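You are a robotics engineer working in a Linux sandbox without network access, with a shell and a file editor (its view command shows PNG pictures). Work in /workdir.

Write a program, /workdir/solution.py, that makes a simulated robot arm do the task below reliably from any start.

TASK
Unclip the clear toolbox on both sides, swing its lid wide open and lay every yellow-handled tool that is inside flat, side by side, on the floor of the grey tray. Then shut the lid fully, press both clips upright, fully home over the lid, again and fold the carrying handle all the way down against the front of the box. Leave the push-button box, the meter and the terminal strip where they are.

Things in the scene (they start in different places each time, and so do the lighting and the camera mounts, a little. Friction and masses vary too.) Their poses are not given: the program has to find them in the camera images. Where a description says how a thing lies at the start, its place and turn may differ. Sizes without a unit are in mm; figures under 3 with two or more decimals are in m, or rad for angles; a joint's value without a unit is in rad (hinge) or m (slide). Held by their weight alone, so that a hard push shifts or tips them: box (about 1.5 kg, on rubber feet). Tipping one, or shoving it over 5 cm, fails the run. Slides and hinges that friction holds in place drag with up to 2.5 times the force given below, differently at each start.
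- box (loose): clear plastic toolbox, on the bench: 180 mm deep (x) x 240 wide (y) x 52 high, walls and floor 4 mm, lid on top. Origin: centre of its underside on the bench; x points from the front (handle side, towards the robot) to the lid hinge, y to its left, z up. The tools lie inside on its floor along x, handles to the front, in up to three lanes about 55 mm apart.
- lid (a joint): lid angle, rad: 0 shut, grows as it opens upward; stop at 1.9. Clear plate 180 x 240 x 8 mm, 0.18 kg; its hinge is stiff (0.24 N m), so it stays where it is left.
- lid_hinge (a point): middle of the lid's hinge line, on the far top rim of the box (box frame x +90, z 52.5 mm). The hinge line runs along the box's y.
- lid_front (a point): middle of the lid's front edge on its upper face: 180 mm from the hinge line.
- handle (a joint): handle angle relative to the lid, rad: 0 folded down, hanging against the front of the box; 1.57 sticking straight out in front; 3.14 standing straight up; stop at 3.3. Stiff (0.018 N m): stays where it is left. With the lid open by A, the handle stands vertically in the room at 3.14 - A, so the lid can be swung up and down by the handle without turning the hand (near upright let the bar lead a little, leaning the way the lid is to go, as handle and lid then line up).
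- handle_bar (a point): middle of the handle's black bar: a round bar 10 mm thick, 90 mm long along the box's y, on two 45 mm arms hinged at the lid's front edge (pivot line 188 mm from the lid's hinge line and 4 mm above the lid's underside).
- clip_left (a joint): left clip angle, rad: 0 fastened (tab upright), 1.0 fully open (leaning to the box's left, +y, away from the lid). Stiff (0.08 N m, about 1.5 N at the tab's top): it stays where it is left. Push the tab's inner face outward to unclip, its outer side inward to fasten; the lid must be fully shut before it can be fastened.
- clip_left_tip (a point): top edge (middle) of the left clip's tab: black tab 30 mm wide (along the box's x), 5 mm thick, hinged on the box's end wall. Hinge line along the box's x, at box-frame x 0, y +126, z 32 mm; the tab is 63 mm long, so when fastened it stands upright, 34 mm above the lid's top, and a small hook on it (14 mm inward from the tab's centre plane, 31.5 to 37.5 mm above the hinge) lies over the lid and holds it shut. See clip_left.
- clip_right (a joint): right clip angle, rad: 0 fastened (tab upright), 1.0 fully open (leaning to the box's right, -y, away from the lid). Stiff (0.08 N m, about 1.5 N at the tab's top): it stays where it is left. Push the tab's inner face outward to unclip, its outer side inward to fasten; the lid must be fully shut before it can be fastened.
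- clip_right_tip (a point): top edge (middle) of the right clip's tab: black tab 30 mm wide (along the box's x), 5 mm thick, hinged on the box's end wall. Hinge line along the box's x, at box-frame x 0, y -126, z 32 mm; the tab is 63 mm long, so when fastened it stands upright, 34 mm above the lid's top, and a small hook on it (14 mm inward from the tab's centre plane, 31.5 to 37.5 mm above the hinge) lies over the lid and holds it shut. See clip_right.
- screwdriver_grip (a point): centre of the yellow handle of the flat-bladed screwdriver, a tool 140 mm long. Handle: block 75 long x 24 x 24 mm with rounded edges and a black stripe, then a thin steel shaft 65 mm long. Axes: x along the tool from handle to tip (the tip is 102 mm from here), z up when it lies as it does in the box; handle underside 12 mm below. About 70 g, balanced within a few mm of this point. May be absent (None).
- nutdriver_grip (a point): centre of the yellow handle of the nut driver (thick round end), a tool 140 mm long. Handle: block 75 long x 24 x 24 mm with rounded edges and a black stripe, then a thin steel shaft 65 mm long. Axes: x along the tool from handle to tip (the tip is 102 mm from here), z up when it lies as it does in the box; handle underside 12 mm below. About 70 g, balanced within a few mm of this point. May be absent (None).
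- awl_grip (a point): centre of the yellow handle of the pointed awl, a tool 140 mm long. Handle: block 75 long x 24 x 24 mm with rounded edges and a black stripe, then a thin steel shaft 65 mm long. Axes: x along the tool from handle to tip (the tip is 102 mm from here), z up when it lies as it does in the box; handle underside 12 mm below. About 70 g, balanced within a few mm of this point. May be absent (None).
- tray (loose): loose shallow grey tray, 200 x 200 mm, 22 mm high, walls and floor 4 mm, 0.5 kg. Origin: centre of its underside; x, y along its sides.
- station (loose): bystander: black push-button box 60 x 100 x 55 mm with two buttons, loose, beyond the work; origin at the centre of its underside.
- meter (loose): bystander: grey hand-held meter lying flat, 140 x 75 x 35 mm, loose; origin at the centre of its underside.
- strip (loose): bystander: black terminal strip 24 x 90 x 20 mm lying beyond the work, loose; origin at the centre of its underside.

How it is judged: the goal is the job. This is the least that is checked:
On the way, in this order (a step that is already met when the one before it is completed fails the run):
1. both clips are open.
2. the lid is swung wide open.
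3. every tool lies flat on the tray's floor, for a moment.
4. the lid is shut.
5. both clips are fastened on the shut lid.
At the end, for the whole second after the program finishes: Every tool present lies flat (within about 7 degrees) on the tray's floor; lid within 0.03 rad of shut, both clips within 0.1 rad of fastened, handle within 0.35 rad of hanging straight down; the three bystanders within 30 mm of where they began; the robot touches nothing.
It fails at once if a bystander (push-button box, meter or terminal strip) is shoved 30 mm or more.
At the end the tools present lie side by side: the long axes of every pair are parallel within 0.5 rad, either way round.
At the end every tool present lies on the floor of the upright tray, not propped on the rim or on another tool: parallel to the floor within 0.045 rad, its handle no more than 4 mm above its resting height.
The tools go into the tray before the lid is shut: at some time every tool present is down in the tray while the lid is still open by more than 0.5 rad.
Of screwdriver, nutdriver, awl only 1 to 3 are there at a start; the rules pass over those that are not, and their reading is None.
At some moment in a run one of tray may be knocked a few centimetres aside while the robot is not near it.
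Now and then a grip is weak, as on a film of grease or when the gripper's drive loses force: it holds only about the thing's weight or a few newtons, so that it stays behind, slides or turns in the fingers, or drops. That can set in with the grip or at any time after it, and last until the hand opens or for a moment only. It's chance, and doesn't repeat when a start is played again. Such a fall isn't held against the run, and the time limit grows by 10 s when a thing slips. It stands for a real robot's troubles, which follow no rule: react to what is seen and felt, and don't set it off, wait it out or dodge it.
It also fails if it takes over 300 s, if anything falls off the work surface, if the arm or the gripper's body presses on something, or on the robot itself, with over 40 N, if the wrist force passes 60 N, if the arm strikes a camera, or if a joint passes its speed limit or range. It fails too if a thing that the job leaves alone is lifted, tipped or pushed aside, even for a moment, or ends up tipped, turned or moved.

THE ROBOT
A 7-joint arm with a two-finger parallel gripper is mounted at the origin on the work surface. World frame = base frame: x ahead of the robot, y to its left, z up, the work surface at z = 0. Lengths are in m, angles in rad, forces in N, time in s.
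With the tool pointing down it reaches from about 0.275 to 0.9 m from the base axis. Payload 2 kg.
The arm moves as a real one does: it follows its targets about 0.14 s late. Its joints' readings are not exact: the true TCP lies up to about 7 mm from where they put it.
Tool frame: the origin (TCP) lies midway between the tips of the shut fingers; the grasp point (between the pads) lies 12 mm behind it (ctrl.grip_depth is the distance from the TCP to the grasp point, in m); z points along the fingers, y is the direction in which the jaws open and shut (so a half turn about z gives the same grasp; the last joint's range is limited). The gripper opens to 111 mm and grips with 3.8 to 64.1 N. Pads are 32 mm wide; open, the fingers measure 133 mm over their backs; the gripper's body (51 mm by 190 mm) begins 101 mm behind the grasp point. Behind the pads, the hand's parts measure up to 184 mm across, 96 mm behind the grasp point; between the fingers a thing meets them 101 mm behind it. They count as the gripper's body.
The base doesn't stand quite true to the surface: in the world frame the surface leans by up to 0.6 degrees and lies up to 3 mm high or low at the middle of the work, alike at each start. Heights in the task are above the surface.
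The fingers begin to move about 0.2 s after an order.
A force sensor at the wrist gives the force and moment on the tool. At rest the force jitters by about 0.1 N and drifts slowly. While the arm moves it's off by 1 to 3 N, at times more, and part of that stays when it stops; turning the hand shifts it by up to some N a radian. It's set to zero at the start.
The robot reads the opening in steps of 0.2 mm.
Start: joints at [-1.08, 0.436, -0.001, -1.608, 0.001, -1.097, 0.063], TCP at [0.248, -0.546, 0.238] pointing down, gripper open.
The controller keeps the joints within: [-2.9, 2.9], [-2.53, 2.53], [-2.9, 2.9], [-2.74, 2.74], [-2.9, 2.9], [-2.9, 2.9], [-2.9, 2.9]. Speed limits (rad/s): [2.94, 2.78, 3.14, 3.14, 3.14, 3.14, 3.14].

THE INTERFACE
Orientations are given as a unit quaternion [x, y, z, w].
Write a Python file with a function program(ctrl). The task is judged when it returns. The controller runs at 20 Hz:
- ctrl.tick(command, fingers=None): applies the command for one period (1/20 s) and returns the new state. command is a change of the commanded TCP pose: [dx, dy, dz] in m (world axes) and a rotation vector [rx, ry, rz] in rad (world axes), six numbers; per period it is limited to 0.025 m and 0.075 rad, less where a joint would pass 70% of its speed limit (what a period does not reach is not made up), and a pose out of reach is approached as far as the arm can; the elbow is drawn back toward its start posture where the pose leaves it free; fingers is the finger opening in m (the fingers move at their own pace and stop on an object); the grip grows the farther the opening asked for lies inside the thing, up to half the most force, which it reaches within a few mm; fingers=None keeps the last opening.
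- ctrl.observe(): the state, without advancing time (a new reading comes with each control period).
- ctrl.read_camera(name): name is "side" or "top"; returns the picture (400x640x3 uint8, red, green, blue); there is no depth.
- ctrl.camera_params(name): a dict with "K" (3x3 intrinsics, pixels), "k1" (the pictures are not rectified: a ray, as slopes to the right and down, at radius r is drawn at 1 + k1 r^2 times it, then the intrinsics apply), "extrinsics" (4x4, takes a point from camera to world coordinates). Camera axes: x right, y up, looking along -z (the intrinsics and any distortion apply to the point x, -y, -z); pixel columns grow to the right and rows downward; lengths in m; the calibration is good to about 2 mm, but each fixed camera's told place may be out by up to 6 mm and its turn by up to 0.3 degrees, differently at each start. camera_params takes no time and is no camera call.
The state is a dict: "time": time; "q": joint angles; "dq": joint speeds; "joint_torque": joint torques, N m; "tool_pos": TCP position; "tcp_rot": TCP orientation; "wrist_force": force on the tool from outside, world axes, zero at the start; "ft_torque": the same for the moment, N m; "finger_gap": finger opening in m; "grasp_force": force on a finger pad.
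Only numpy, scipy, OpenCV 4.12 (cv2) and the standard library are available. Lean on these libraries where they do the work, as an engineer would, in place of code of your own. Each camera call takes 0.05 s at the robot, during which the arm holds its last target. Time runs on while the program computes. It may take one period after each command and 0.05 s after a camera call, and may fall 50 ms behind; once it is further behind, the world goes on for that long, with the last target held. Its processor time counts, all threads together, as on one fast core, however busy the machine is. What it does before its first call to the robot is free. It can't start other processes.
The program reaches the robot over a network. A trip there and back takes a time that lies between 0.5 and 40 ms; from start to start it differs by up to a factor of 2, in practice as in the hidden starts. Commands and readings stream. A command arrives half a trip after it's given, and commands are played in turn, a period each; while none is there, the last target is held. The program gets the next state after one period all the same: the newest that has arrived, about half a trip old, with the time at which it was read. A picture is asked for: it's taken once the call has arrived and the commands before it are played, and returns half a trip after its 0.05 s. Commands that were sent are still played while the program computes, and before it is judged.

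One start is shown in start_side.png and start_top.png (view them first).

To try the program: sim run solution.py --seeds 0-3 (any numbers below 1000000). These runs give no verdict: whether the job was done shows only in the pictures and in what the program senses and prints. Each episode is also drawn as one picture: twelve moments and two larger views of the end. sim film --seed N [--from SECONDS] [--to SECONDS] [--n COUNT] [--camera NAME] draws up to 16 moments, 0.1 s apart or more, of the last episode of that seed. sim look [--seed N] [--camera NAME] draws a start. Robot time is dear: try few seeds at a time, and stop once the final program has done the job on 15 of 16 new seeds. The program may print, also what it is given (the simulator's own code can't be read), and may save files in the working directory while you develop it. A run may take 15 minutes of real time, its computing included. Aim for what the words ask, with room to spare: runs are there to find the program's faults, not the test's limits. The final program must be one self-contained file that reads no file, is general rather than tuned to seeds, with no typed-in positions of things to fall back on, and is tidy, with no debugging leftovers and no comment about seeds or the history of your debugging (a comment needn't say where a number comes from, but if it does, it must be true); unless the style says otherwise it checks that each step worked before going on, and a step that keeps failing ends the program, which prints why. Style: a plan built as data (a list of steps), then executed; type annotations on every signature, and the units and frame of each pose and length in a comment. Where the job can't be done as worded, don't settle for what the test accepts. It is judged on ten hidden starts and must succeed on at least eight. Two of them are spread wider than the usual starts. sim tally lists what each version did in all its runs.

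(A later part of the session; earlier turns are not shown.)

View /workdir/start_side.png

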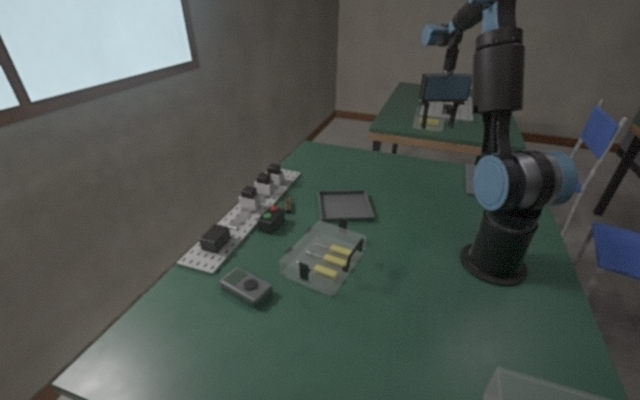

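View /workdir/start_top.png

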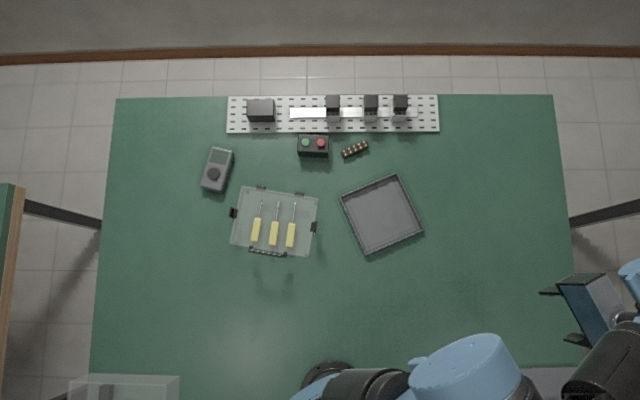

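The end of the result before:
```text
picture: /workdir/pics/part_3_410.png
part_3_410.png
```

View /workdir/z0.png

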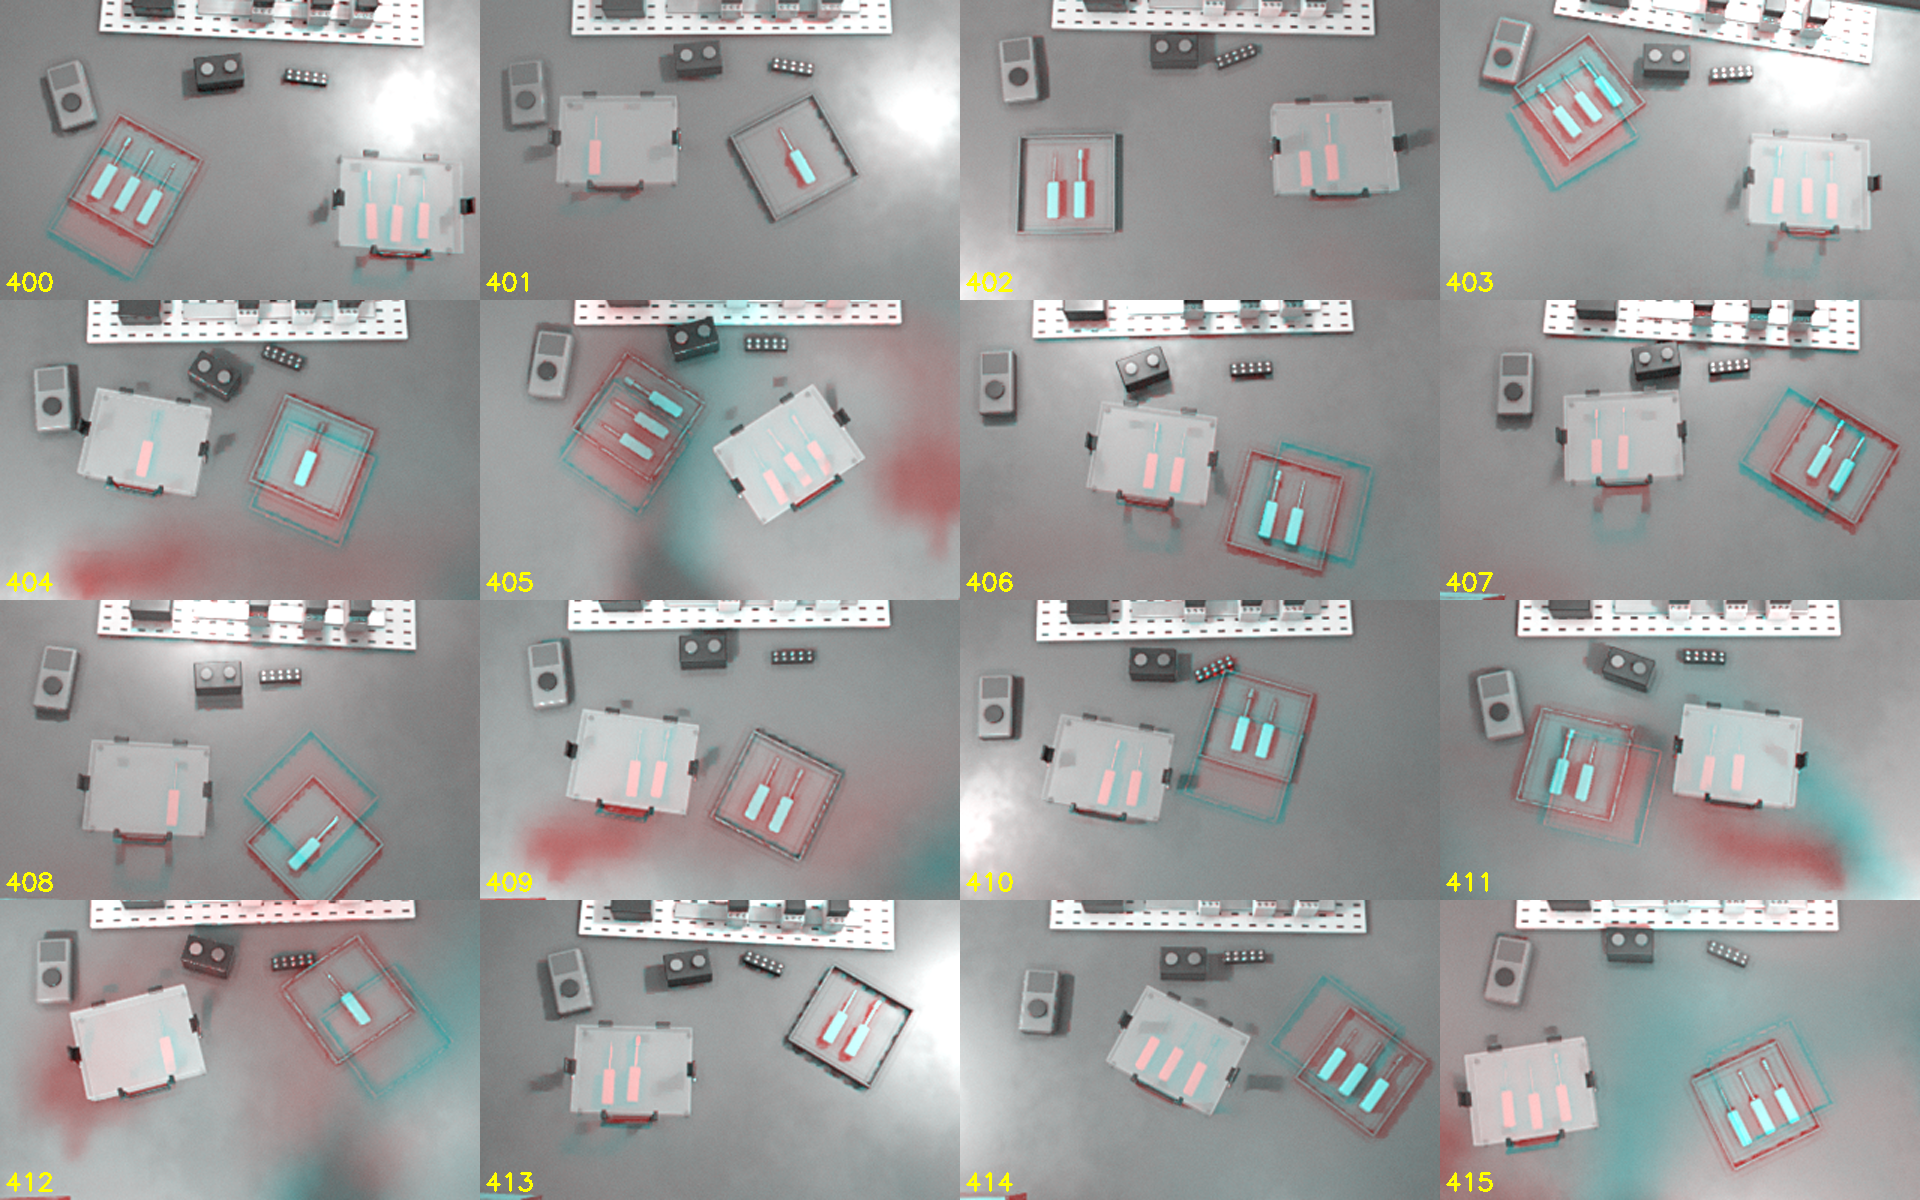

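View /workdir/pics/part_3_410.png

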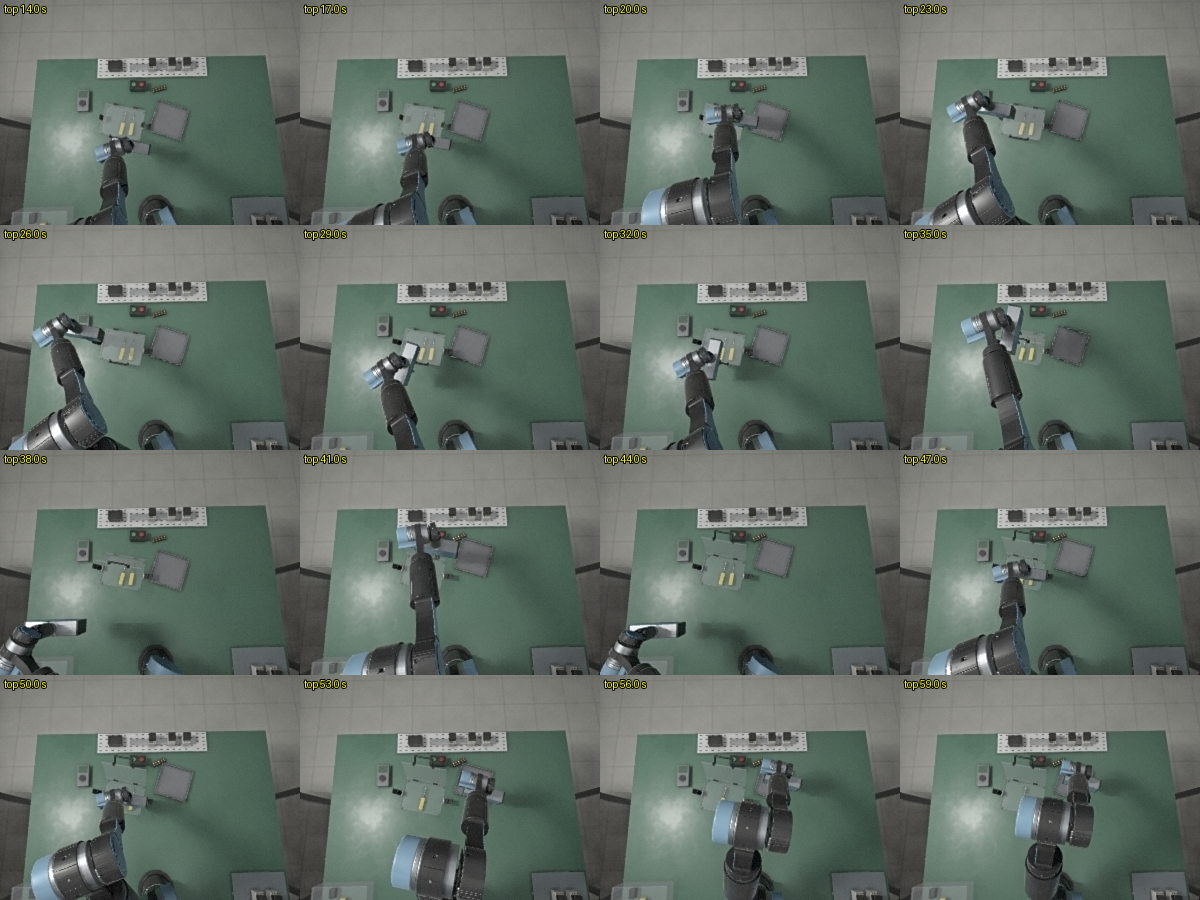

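```bash
cd /workdir && md5sum solution.py && wc -l solution.py && sim tally 2>&1 | tail -40
```

```text
bb0edc5a7ac7664e7272fb420e836f24  solution.py
1235 solution.py
versions 1-4: 30 runs
version 5, dev.py: 4 runs, on seeds 12,14-15,21; peak wrist force 33 N, highest fall 0 mm, largest shift of a thing to be left alone 0 mm
version 6, drop.py: 3 runs, on seeds 2,18,22; peak wrist force 26 N, highest fall 69 mm, largest shift of a thing to be left alone 20 mm
version 7, reach.py: 1 runs, on seeds 0; peak wrist force 2 N, highest fall 0 mm, largest shift of a thing to be left alone 0 mm
version 8, drop.py: 2 runs, on seeds 8,20; peak wrist force 31 N, highest fall 52 mm, largest shift of a thing to be left alone 0 mm
version 9, drop.py: 2 runs, on seeds 12,20; peak wrist force 33 N, highest fall 57 mm, largest shift of a thing to be left alone 0 mm
version 10, dev.py: 4 runs, on seeds 100-103; peak wrist force 31 N, highest fall 0 mm, largest shift of a thing to be left alone 0 mm
version 11, grab2.py: 60 runs, on seeds 200-259; peak wrist force 0 N, highest fall 0 mm, largest shift of a thing to be left alone 0 mm
version 12, dev.py: 4 runs, on seeds 222,230,238,247; peak wrist force 33 N, highest fall 0 mm, largest shift of a thing to be left alone 0 mm
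version 13, dev.py: 3 runs, on seeds 222,238,240; peak wrist force 35 N, highest fall 3 mm, largest shift of a thing to be left alone 0 mm
version 14, solution.py: 4 runs, on seeds 300-303; peak wrist force 34 N, highest fall 0 mm, largest shift of a thing to be left alone 1 mm
version 15, dev4.py: 1 runs, on seeds 302; peak wrist force 20 N, highest fall 0 mm, largest shift of a thing to be left alone 0 mm
version 16, solution.py as it stands: 16 runs, on seeds 400-415; peak wrist force 39 N, highest fall 20 mm, largest shift of a thing to be left alone 18 mm
```

```bash
cd /workdir && sim tally --help 2>&1 | head -20; sim --help 2>&1 | head -30; ls; ls runs | tail -60; grep -rn -i "shift\|fall" --include=*.log --include=*.txt --include=*.out . 2>/dev/null | tail -30
```

```text
usage: sim tally [-h] [program]

positional arguments:
  program

options:
  -h, --help  show this help message and exit
usage: sim [-h] {run,look,film,tally} ...

positional arguments:
  {run,look,film,tally}

options:
  -h, --help            show this help message and exit
an.py
build.sh
cmp.py
cmp2.py
data
data2
dev.py
dev4.py
drop.py
ed.py
exp1.pkl
exp1.py
exp1_tail.py
grab.py
grab2.py
keys.txt
keys2.txt
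mkdrop.py
out.txt
pics
reach.py
runs
solution.py
src
start_side.png
start_top.png
t10.py
t11.py
t12.py
t13.py
t2.py
t3.py
t4.py
t5.py
t6.py
t7.py
t8.py
t9.py
tv.py
tv2.py
tv3.py
v1.txt
v2.txt
z.png
z0.png
z1.png
0.325291.pkl
0.328302.pkl
0.328611.pkl
0.329218.pkl
0.332947.pkl
0.336068.pkl
0.337936.pkl
0.338551.pkl
0.340078.pkl
0.343416.pkl
0.346403.pkl
0.347766.pkl
0.348148.pkl
0.349128.pkl
0.349289.pkl
0.355704.pkl
0.359747.pkl
0.360201.pkl
0.360375.pkl
0.360533.pkl
0.361029.pkl
./out.txt:7:      shift [-4.188 -1.469  4.956]
```

```bash
cd /workdir && sim tally solution.py; ls pics | tail -80; cat v1.txt v2.txt | head -220; sim film --help
```

```text
versions 1-4: 30 runs
version 5, dev.py: 4 runs, on seeds 12,14-15,21; peak wrist force 33 N, highest fall 0 mm, largest shift of a thing to be left alone 0 mm
version 6, drop.py: 3 runs, on seeds 2,18,22; peak wrist force 26 N, highest fall 69 mm, largest shift of a thing to be left alone 20 mm
version 7, reach.py: 1 runs, on seeds 0; peak wrist force 2 N, highest fall 0 mm, largest shift of a thing to be left alone 0 mm
version 8, drop.py: 2 runs, on seeds 8,20; peak wrist force 31 N, highest fall 52 mm, largest shift of a thing to be left alone 0 mm
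version 9, drop.py: 2 runs, on seeds 12,20; peak wrist force 33 N, highest fall 57 mm, largest shift of a thing to be left alone 0 mm
version 10, dev.py: 4 runs, on seeds 100-103; peak wrist force 31 N, highest fall 0 mm, largest shift of a thing to be left alone 0 mm
version 11, grab2.py: 60 runs, on seeds 200-259; peak wrist force 0 N, highest fall 0 mm, largest shift of a thing to be left alone 0 mm
version 12, dev.py: 4 runs, on seeds 222,230,238,247; peak wrist force 33 N, highest fall 0 mm, largest shift of a thing to be left alone 0 mm
version 13, dev.py: 3 runs, on seeds 222,238,240; peak wrist force 35 N, highest fall 3 mm, largest shift of a thing to be left alone 0 mm
version 14, solution.py: 4 runs, on seeds 300-303; peak wrist force 34 N, highest fall 0 mm, largest shift of a thing to be left alone 1 mm
version 15, dev4.py: 1 runs, on seeds 302; peak wrist force 20 N, highest fall 0 mm, largest shift of a thing to be left alone 0 mm
version 16, solution.py as it stands: 16 runs, on seeds 400-415; peak wrist force 39 N, highest fall 20 mm, largest shift of a thing to be left alone 18 mm
film_117_301.png
film_117_302.png
film_117_303.png
film_118_302.png
film_126_400.png
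film_126_401.png
film_126_402.png
film_126_403.png
film_126_404.png
film_126_405.png
film_126_406.png
film_126_407.png
film_134_408.png
film_134_409.png
film_134_410.png
film_134_411.png
film_134_412.png
film_134_413.png
film_134_414.png
film_134_415.png
film_25_1.png
film_26_1.png
film_30_12.png
film_30_14.png
film_30_15.png
film_30_7.png
film_34_12.png
film_34_14.png
film_34_15.png
film_34_21.png
film_37_18.png
film_37_2.png
film_37_22.png
film_38_0.png
film_40_20.png
film_40_8.png
film_42_12.png
film_42_20.png
film_46_100.png
film_46_101.png
film_46_102.png
film_46_103.png
look_1.png
look_10.png
look_11.png
look_12.png
look_13.png
look_14.png
look_15.png
look_16.png
look_17.png
look_18.png
look_19.png
look_2.png
look_20.png
look_21.png
look_22.png
look_23.png
look_24.png
look_25.png
look_26.png
look_27.png
look_28.png
look_29.png
look_3.png
look_30.png
look_31.png
look_32.png
look_33.png
look_34.png
look_4.png
look_5.png
look_6.png
look_7.png
look_8.png
look_9.png
part_0_12.png
part_1_102.png
part_2_302.png
part_3_410.png
seed 400: ran (133.03 s, 3.73 s of it while the program computed)
  peaks (forces smoothed over 0.04 s; joint_speed as a share of its limit): {'wrist_N': 27.31, 'joint_speed': 0.49}
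  printed:
    Done: the tools lie in the tray, and the box is shut, clipped and its handle folded.
seed 401: ran (99.82 s, 2.3 s of it while the program computed)
  peaks (forces smoothed over 0.04 s; joint_speed as a share of its limit): {'wrist_N': 24.22, 'joint_speed': 0.55}
  printed:
    Done: the tools lie in the tray, and the box is shut, clipped and its handle folded.
seed 402: ran (115.32 s, 2.77 s of it while the program computed)
  peaks (forces smoothed over 0.04 s; joint_speed as a share of its limit): {'wrist_N': 27.88, 'joint_speed': 0.54}
  printed:
    Done: the tools lie in the tray, and the box is shut, clipped and its handle folded.
seed 403: ran (138.62 s, 3.91 s of it while the program computed)
  peaks (forces smoothed over 0.04 s; joint_speed as a share of its limit): {'wrist_N': 21.48, 'joint_speed': 0.54}
  printed:
    Done: the tools lie in the tray, and the box is shut, clipped and its handle folded.
seed 404: ran (100.16 s, 2.61 s of it while the program computed)
  peaks (forces smoothed over 0.04 s; joint_speed as a share of its limit): {'wrist_N': 24.98, 'joint_speed': 0.6}
  printed:
    Done: the tools lie in the tray, and the box is shut, clipped and its handle folded.
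seed 405: ran (142.07 s, 3.82 s of it while the program computed)
  peaks (forces smoothed over 0.04 s; joint_speed as a share of its limit): {'wrist_N': 24.53, 'joint_speed': 0.6}
  printed:
    Done: the tools lie in the tray, and the box is shut, clipped and its handle folded.
seed 406: ran (127.31 s, 3.57 s of it while the program computed)
  peaks (forces smoothed over 0.04 s; joint_speed as a share of its limit): {'wrist_N': 38.62, 'joint_speed': 0.62}
  printed:
    lay the tools in the tray: the tool slipped from the fingers
    Done: the tools lie in the tray, and the box is shut, clipped and its handle folded.
seed 407: ran (118.1 s, 3.19 s of it while the program computed)
  peaks (forces smoothed over 0.04 s; joint_speed as a share of its limit): {'wrist_N': 19.25, 'joint_speed': 0.56}
  printed:
    Done: the tools lie in the tray, and the box is shut, clipped and its handle folded.
seed 400 drawn, picture: /workdir/pics/film_126_400.png
seed 401 drawn, picture: /workdir/pics/film_126_401.png
seed 402 drawn, picture: /workdir/pics/film_126_402.png
seed 403 drawn, picture: /workdir/pics/film_126_403.png
seed 404 drawn, picture: /workdir/pics/film_126_404.png
seed 405 drawn, picture: /workdir/pics/film_126_405.png
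seed 406 drawn, picture: /workdir/pics/film_126_406.png
seed 407 drawn, picture: /workdir/pics/film_126_407.png
8 run
seed 408: ran (98.31 s, 2.51 s of it while the program computed)
  peaks (forces smoothed over 0.04 s; joint_speed as a share of its limit): {'wrist_N': 28.7, 'joint_speed': 0.64}
  printed:
    Done: the tools lie in the tray, and the box is shut, clipped and its handle folded.
seed 409: ran (115.01 s, 3.16 s of it while the program computed)
  peaks (forces smoothed over 0.04 s; joint_speed as a share of its limit): {'wrist_N': 38.49, 'joint_speed': 0.56}
  printed:
    Done: the tools lie in the tray, and the box is shut, clipped and its handle folded.
seed 410: ran (117.2 s, 3.04 s of it while the program computed)
  peaks (forces smoothed over 0.04 s; joint_speed as a share of its limit): {'wrist_N': 24.9, 'joint_speed': 0.58}
  printed:
    Done: the tools lie in the tray, and the box is shut, clipped and its handle folded.
seed 411: ran (116.87 s, 3.14 s of it while the program computed)
  peaks (forces smoothed over 0.04 s; joint_speed as a share of its limit): {'wrist_N': 29.19, 'joint_speed': 0.38}
  printed:
    Done: the tools lie in the tray, and the box is shut, clipped and its handle folded.
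seed 412: ran (107.59 s, 2.98 s of it while the program computed)
  peaks (forces smoothed over 0.04 s; joint_speed as a share of its limit): {'wrist_N': 17.87, 'joint_speed': 0.41}
  printed:
    lay the tools in the tray: the tool slipped from the fingers
    Done: the tools lie in the tray, and the box is shut, clipped and its handle folded.
seed 413: ran (117.76 s, 2.89 s of it while the program computed)
  peaks (forces smoothed over 0.04 s; joint_speed as a share of its limit): {'wrist_N': 24.13, 'joint_speed': 0.54}
  printed:
    Done: the tools lie in the tray, and the box is shut, clipped and its handle folded.
seed 414: ran (145.28 s, 4.12 s of it while the program computed)
  peaks (forces smoothed over 0.04 s; joint_speed as a share of its limit): {'wrist_N': 25.19, 'joint_speed': 0.63}
  printed:
    lay the tools in the tray: the tool slipped from the fingers
    Done: the tools lie in the tray, and the box is shut, clipped and its handle folded.
seed 415: ran (134.5 s, 3.81 s of it while the program computed)
  peaks (forces smoothed over 0.04 s; joint_speed as a share of its limit): {'wrist_N': 35.5, 'joint_speed': 0.47}
  printed:
    Done: the tools lie in the tray, and the box is shut, clipped and its handle folded.
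seed 408 drawn, picture: /workdir/pics/film_134_408.png
seed 409 drawn, picture: /workdir/pics/film_134_409.png
seed 410 drawn, picture: /workdir/pics/film_134_410.png
seed 411 drawn, picture: /workdir/pics/film_134_411.png
seed 412 drawn, picture: /workdir/pics/film_134_412.png
seed 413 drawn, picture: /workdir/pics/film_134_413.png
seed 414 drawn, picture: /workdir/pics/film_134_414.png
seed 415 drawn, picture: /workdir/pics/film_134_415.png
8 run
usage: sim film [-h] [--seed SEED] [--from START] [--to STOP] [--n N]
                [--camera CAMERA]

options:
  -h, --help       show this help message and exit
  --seed SEED
  --from START
  --to STOP
  --n N
  --camera CAMERA
```

View /workdir/pics/part_3_410.png

```bash
cd /workdir && cat cmp.py cmp2.py; python3 -c "
import cv2
print(cv2.imread('pics/film_134_410.png').shape)"
```

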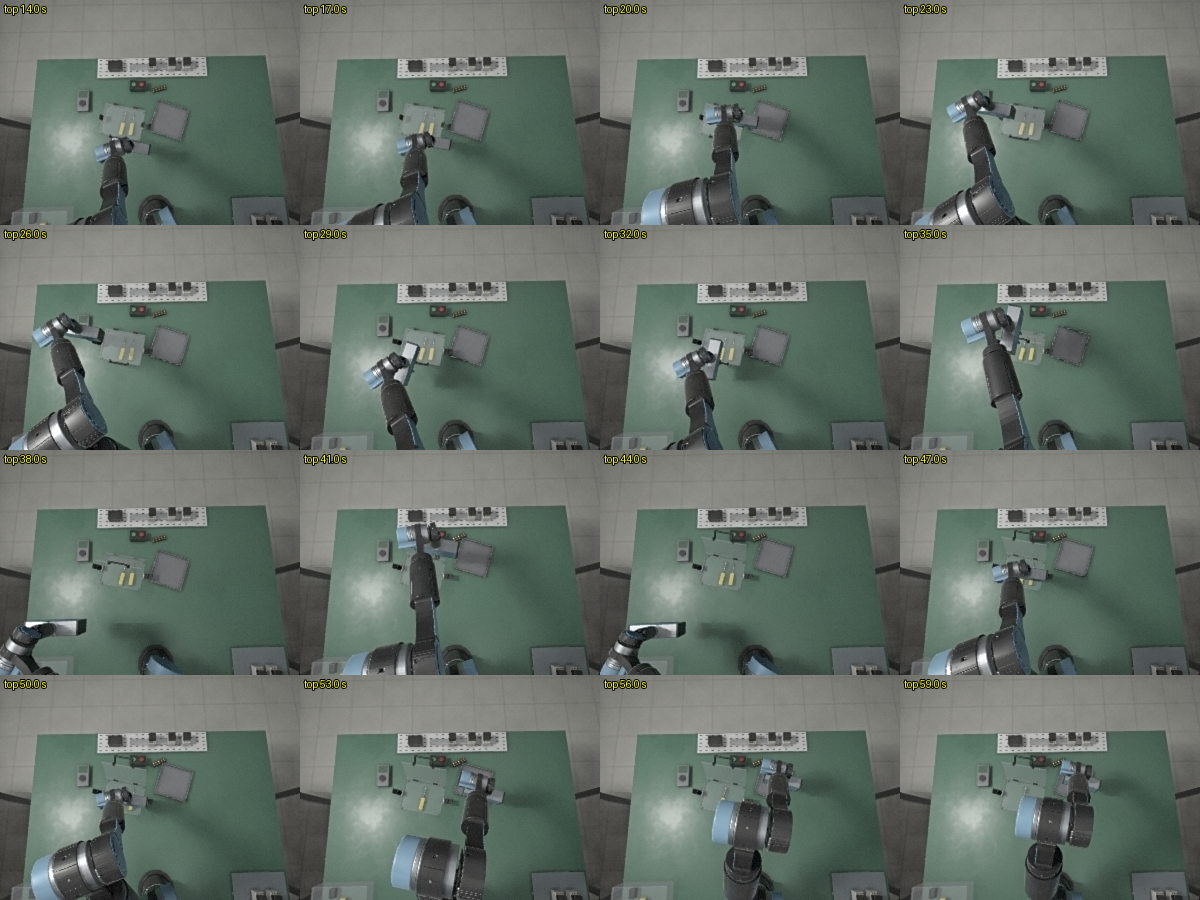

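```text
import sys,glob,subprocess,cv2,numpy as np,os
rows=[]
for s in sys.argv[1:]:
    p=subprocess.run(['sim','look','--seed',s,'--camera','top'],capture_output=True,text=True).stdout.split()[-1]
    a=cv2.imread(p);f=cv2.imread(max(glob.glob(f'pics/film_*_{s}.png'),key=os.path.getmtime))
    h=f.shape[0];fit=lambda x:cv2.copyMakeBorder(cv2.resize(x,(534,400),interpolation=cv2.INTER_CUBIC),0,0,53,53,0);top=fit(f[675:,:600]);side=fit(f[675:,600:])
    z=lambda im,y,x,H,W,k:cv2.resize(im[y:y+H,x:x+W],None,fx=k,fy=k,interpolation=cv2.INTER_CUBIC)
    r=np.hstack([z(a,105,165,200,320,2),z(top,105,165,200,320,2),z(side,150,230,160,200,2.5)])
    cv2.putText(r,s,(5,390),0,.9,(0,255,255),2);rows.append(np.clip(r*1.25,0,255).astype(np.uint8))
for k in range(0,len(rows),4): cv2.imwrite(f'z{k//4}.png',np.vstack(rows[k:k+4]))
print(a.shape,f.shape)
import glob,subprocess,cv2,numpy as np,os
T=[]
for s in range(400,416):
    p=subprocess.run(['sim','look','--seed',str(s),'--camera','top'],capture_output=True,text=True).stdout.split()[-1]
    a=cv2.imread(p);e=cv2.imread(max(glob.glob(f'pics/film_*_{s}.png'),key=os.path.getmtime))[675:,:600]
    sf=cv2.SIFT_create();(k1,d1),(k2,d2)=sf.detectAndCompute(a,None),sf.detectAndCompute(e,None)
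    m=[x for x,y in cv2.BFMatcher().knnMatch(d2,d1,k=2) if x.distance<.75*y.distance]
    M,_=cv2.estimateAffine2D(np.float32([k2[x.queryIdx].pt for x in m]),np.float32([k1[x.trainIdx].pt for x in m]),ransacReprojThreshold=1)
    w=cv2.warpAffine(e,M,(640,400),flags=cv2.INTER_CUBIC);g=lambda x:cv2.cvtColor(x,cv2.COLOR_BGR2GRAY)
    im=cv2.resize(np.clip(np.dstack([g(w),g(w),g(a)])*1.4,0,255).astype(np.uint8)[110:310,165:485],None,fx=1.5,fy=1.5,interpolation=cv2.INTER_CUBIC)
    cv2.putText(im,str(s),(5,290),0,.8,(0,255,255),2);T.append(im)
cv2.imwrite('z0.png',np.vstack([np.hstack(T[i:i+4]) for i in range(0,16,4)]))
(1125, 1200, 3)
```

```bash
cd /workdir && sim film --seed 410 --from 37.5 --to 41.25 --n 16 --camera side; sim film --seed 410 --from 37.5 --to 41.25 --n 16 --camera top; python3 cmp2.py
```

```text
picture: /workdir/pics/part_4_410.png
picture: /workdir/pics/part_5_410.png
```

View /workdir/pics/part_5_410.png

View /workdir/z0.png

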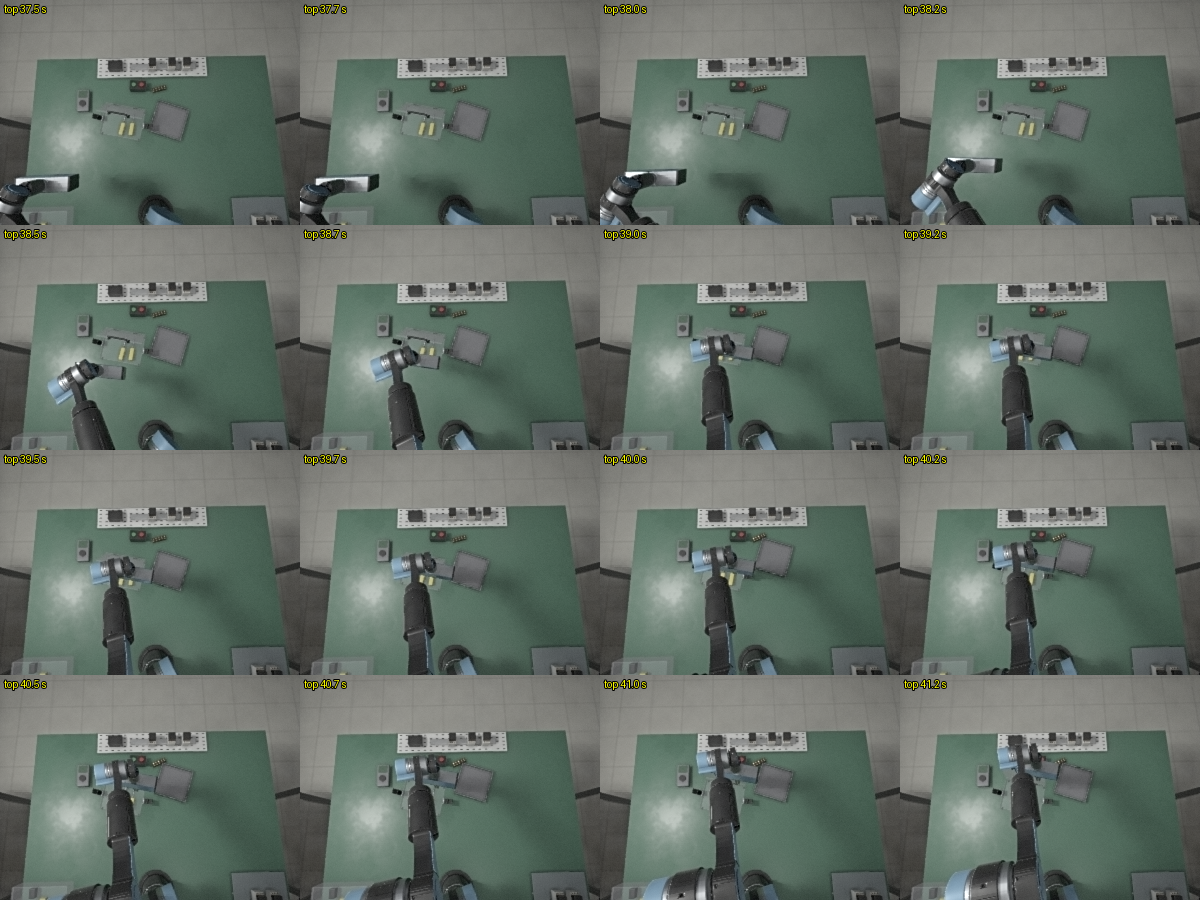

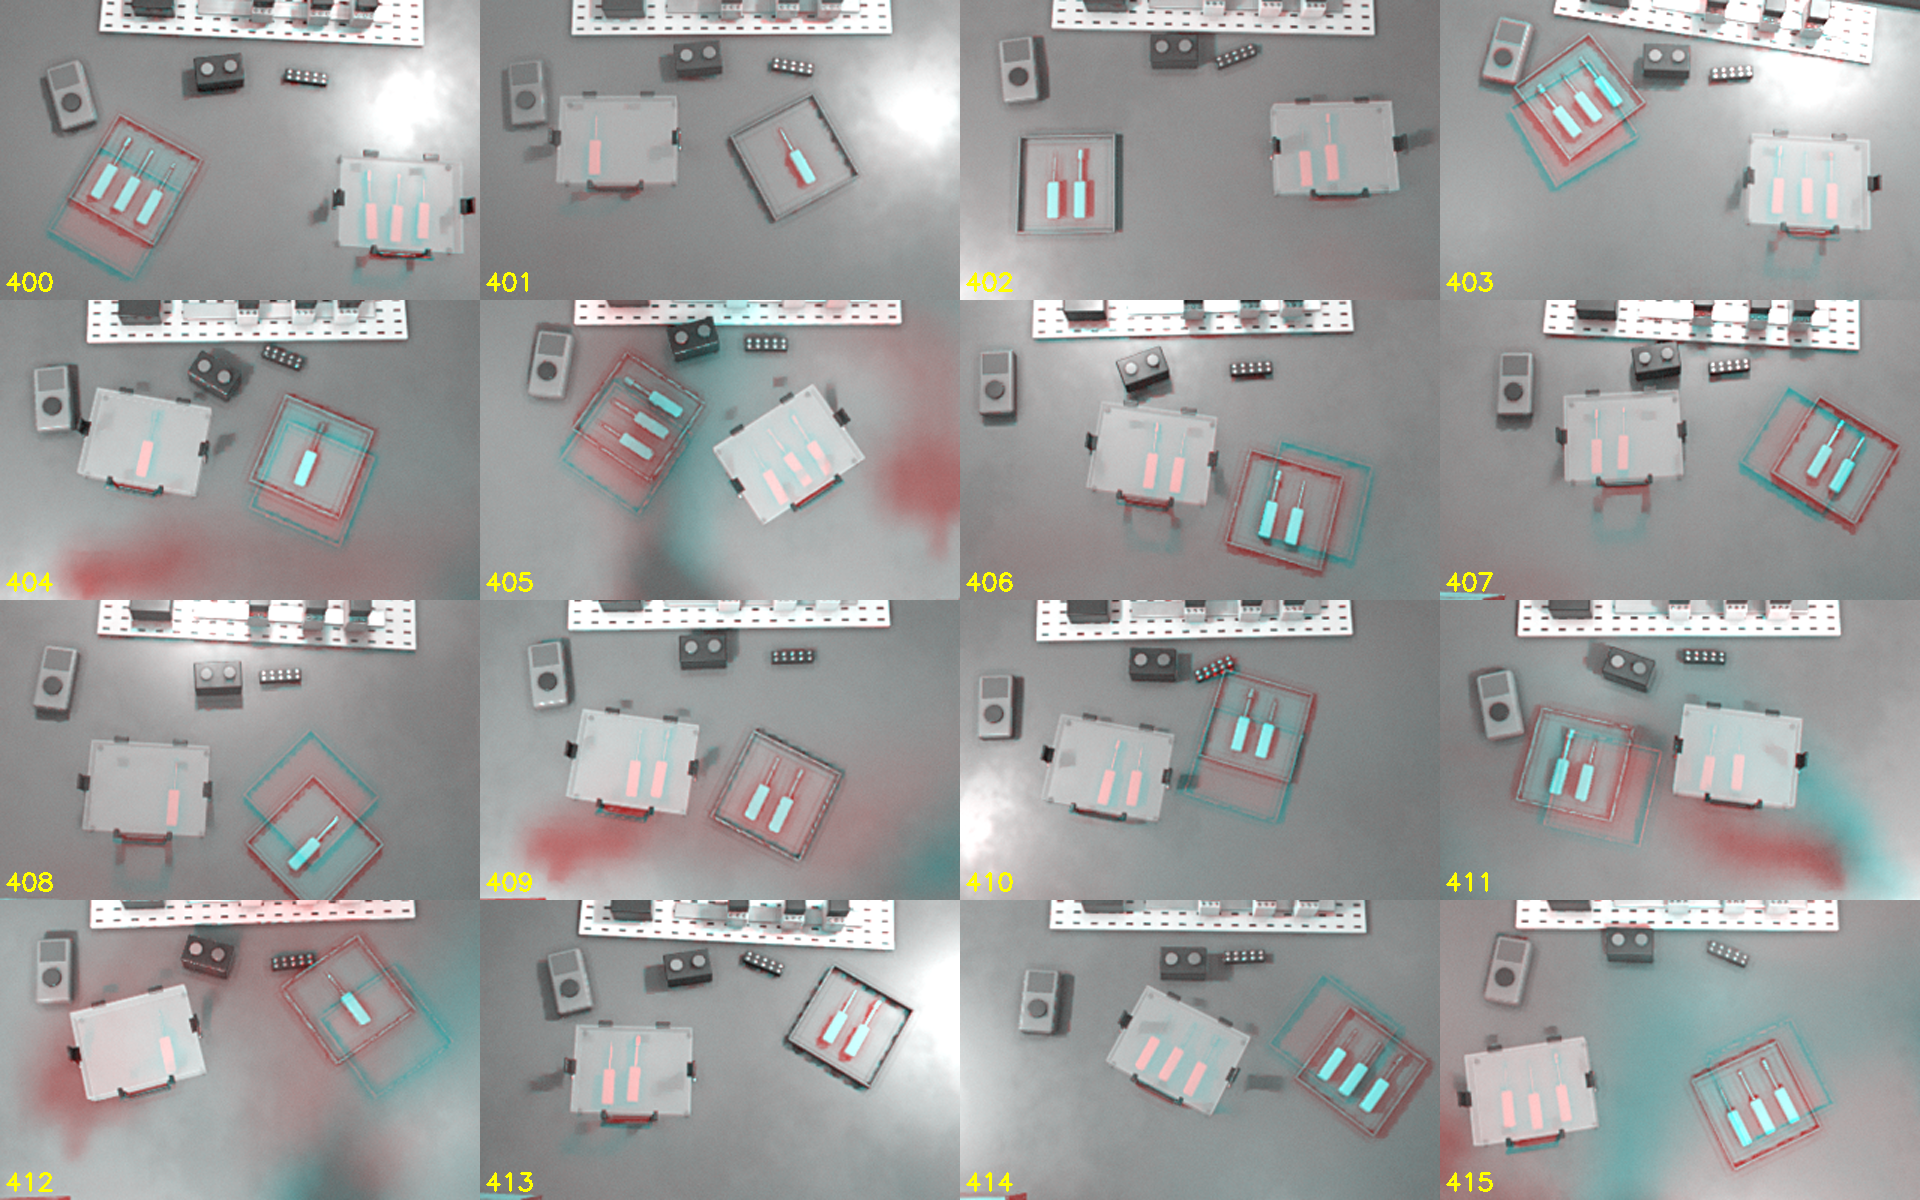

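```bash
cd /workdir && python3 -c "
import cv2,numpy as np
a=cv2.imread('pics/part_4_410.png')
t=a[450:675,300:900]
cv2.imwrite('z.png',cv2.resize(t,None,fx=3,fy=3,interpolation=cv2.INTER_CUBIC))"
```

View /workdir/z.png

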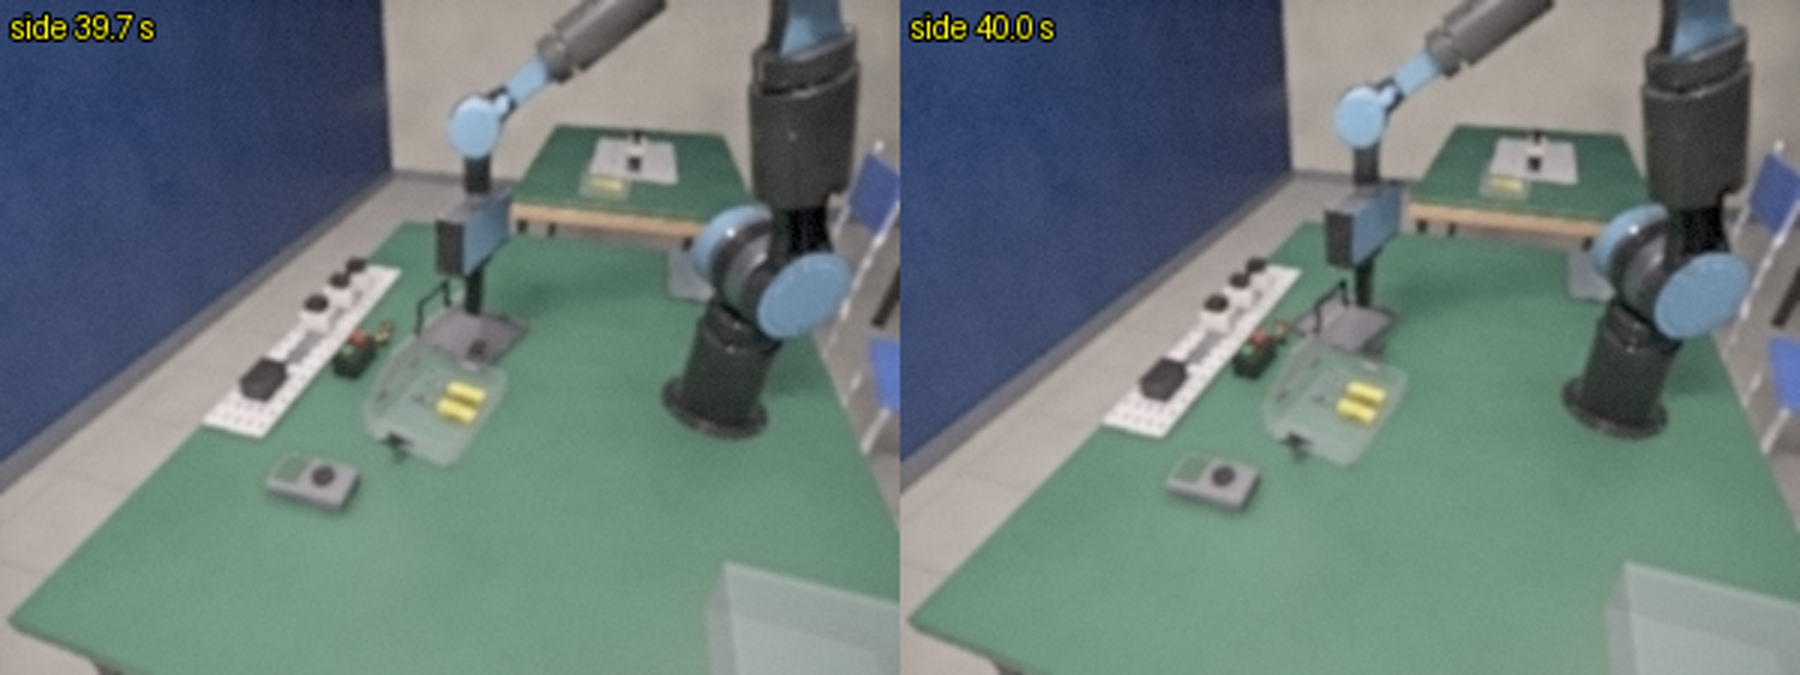

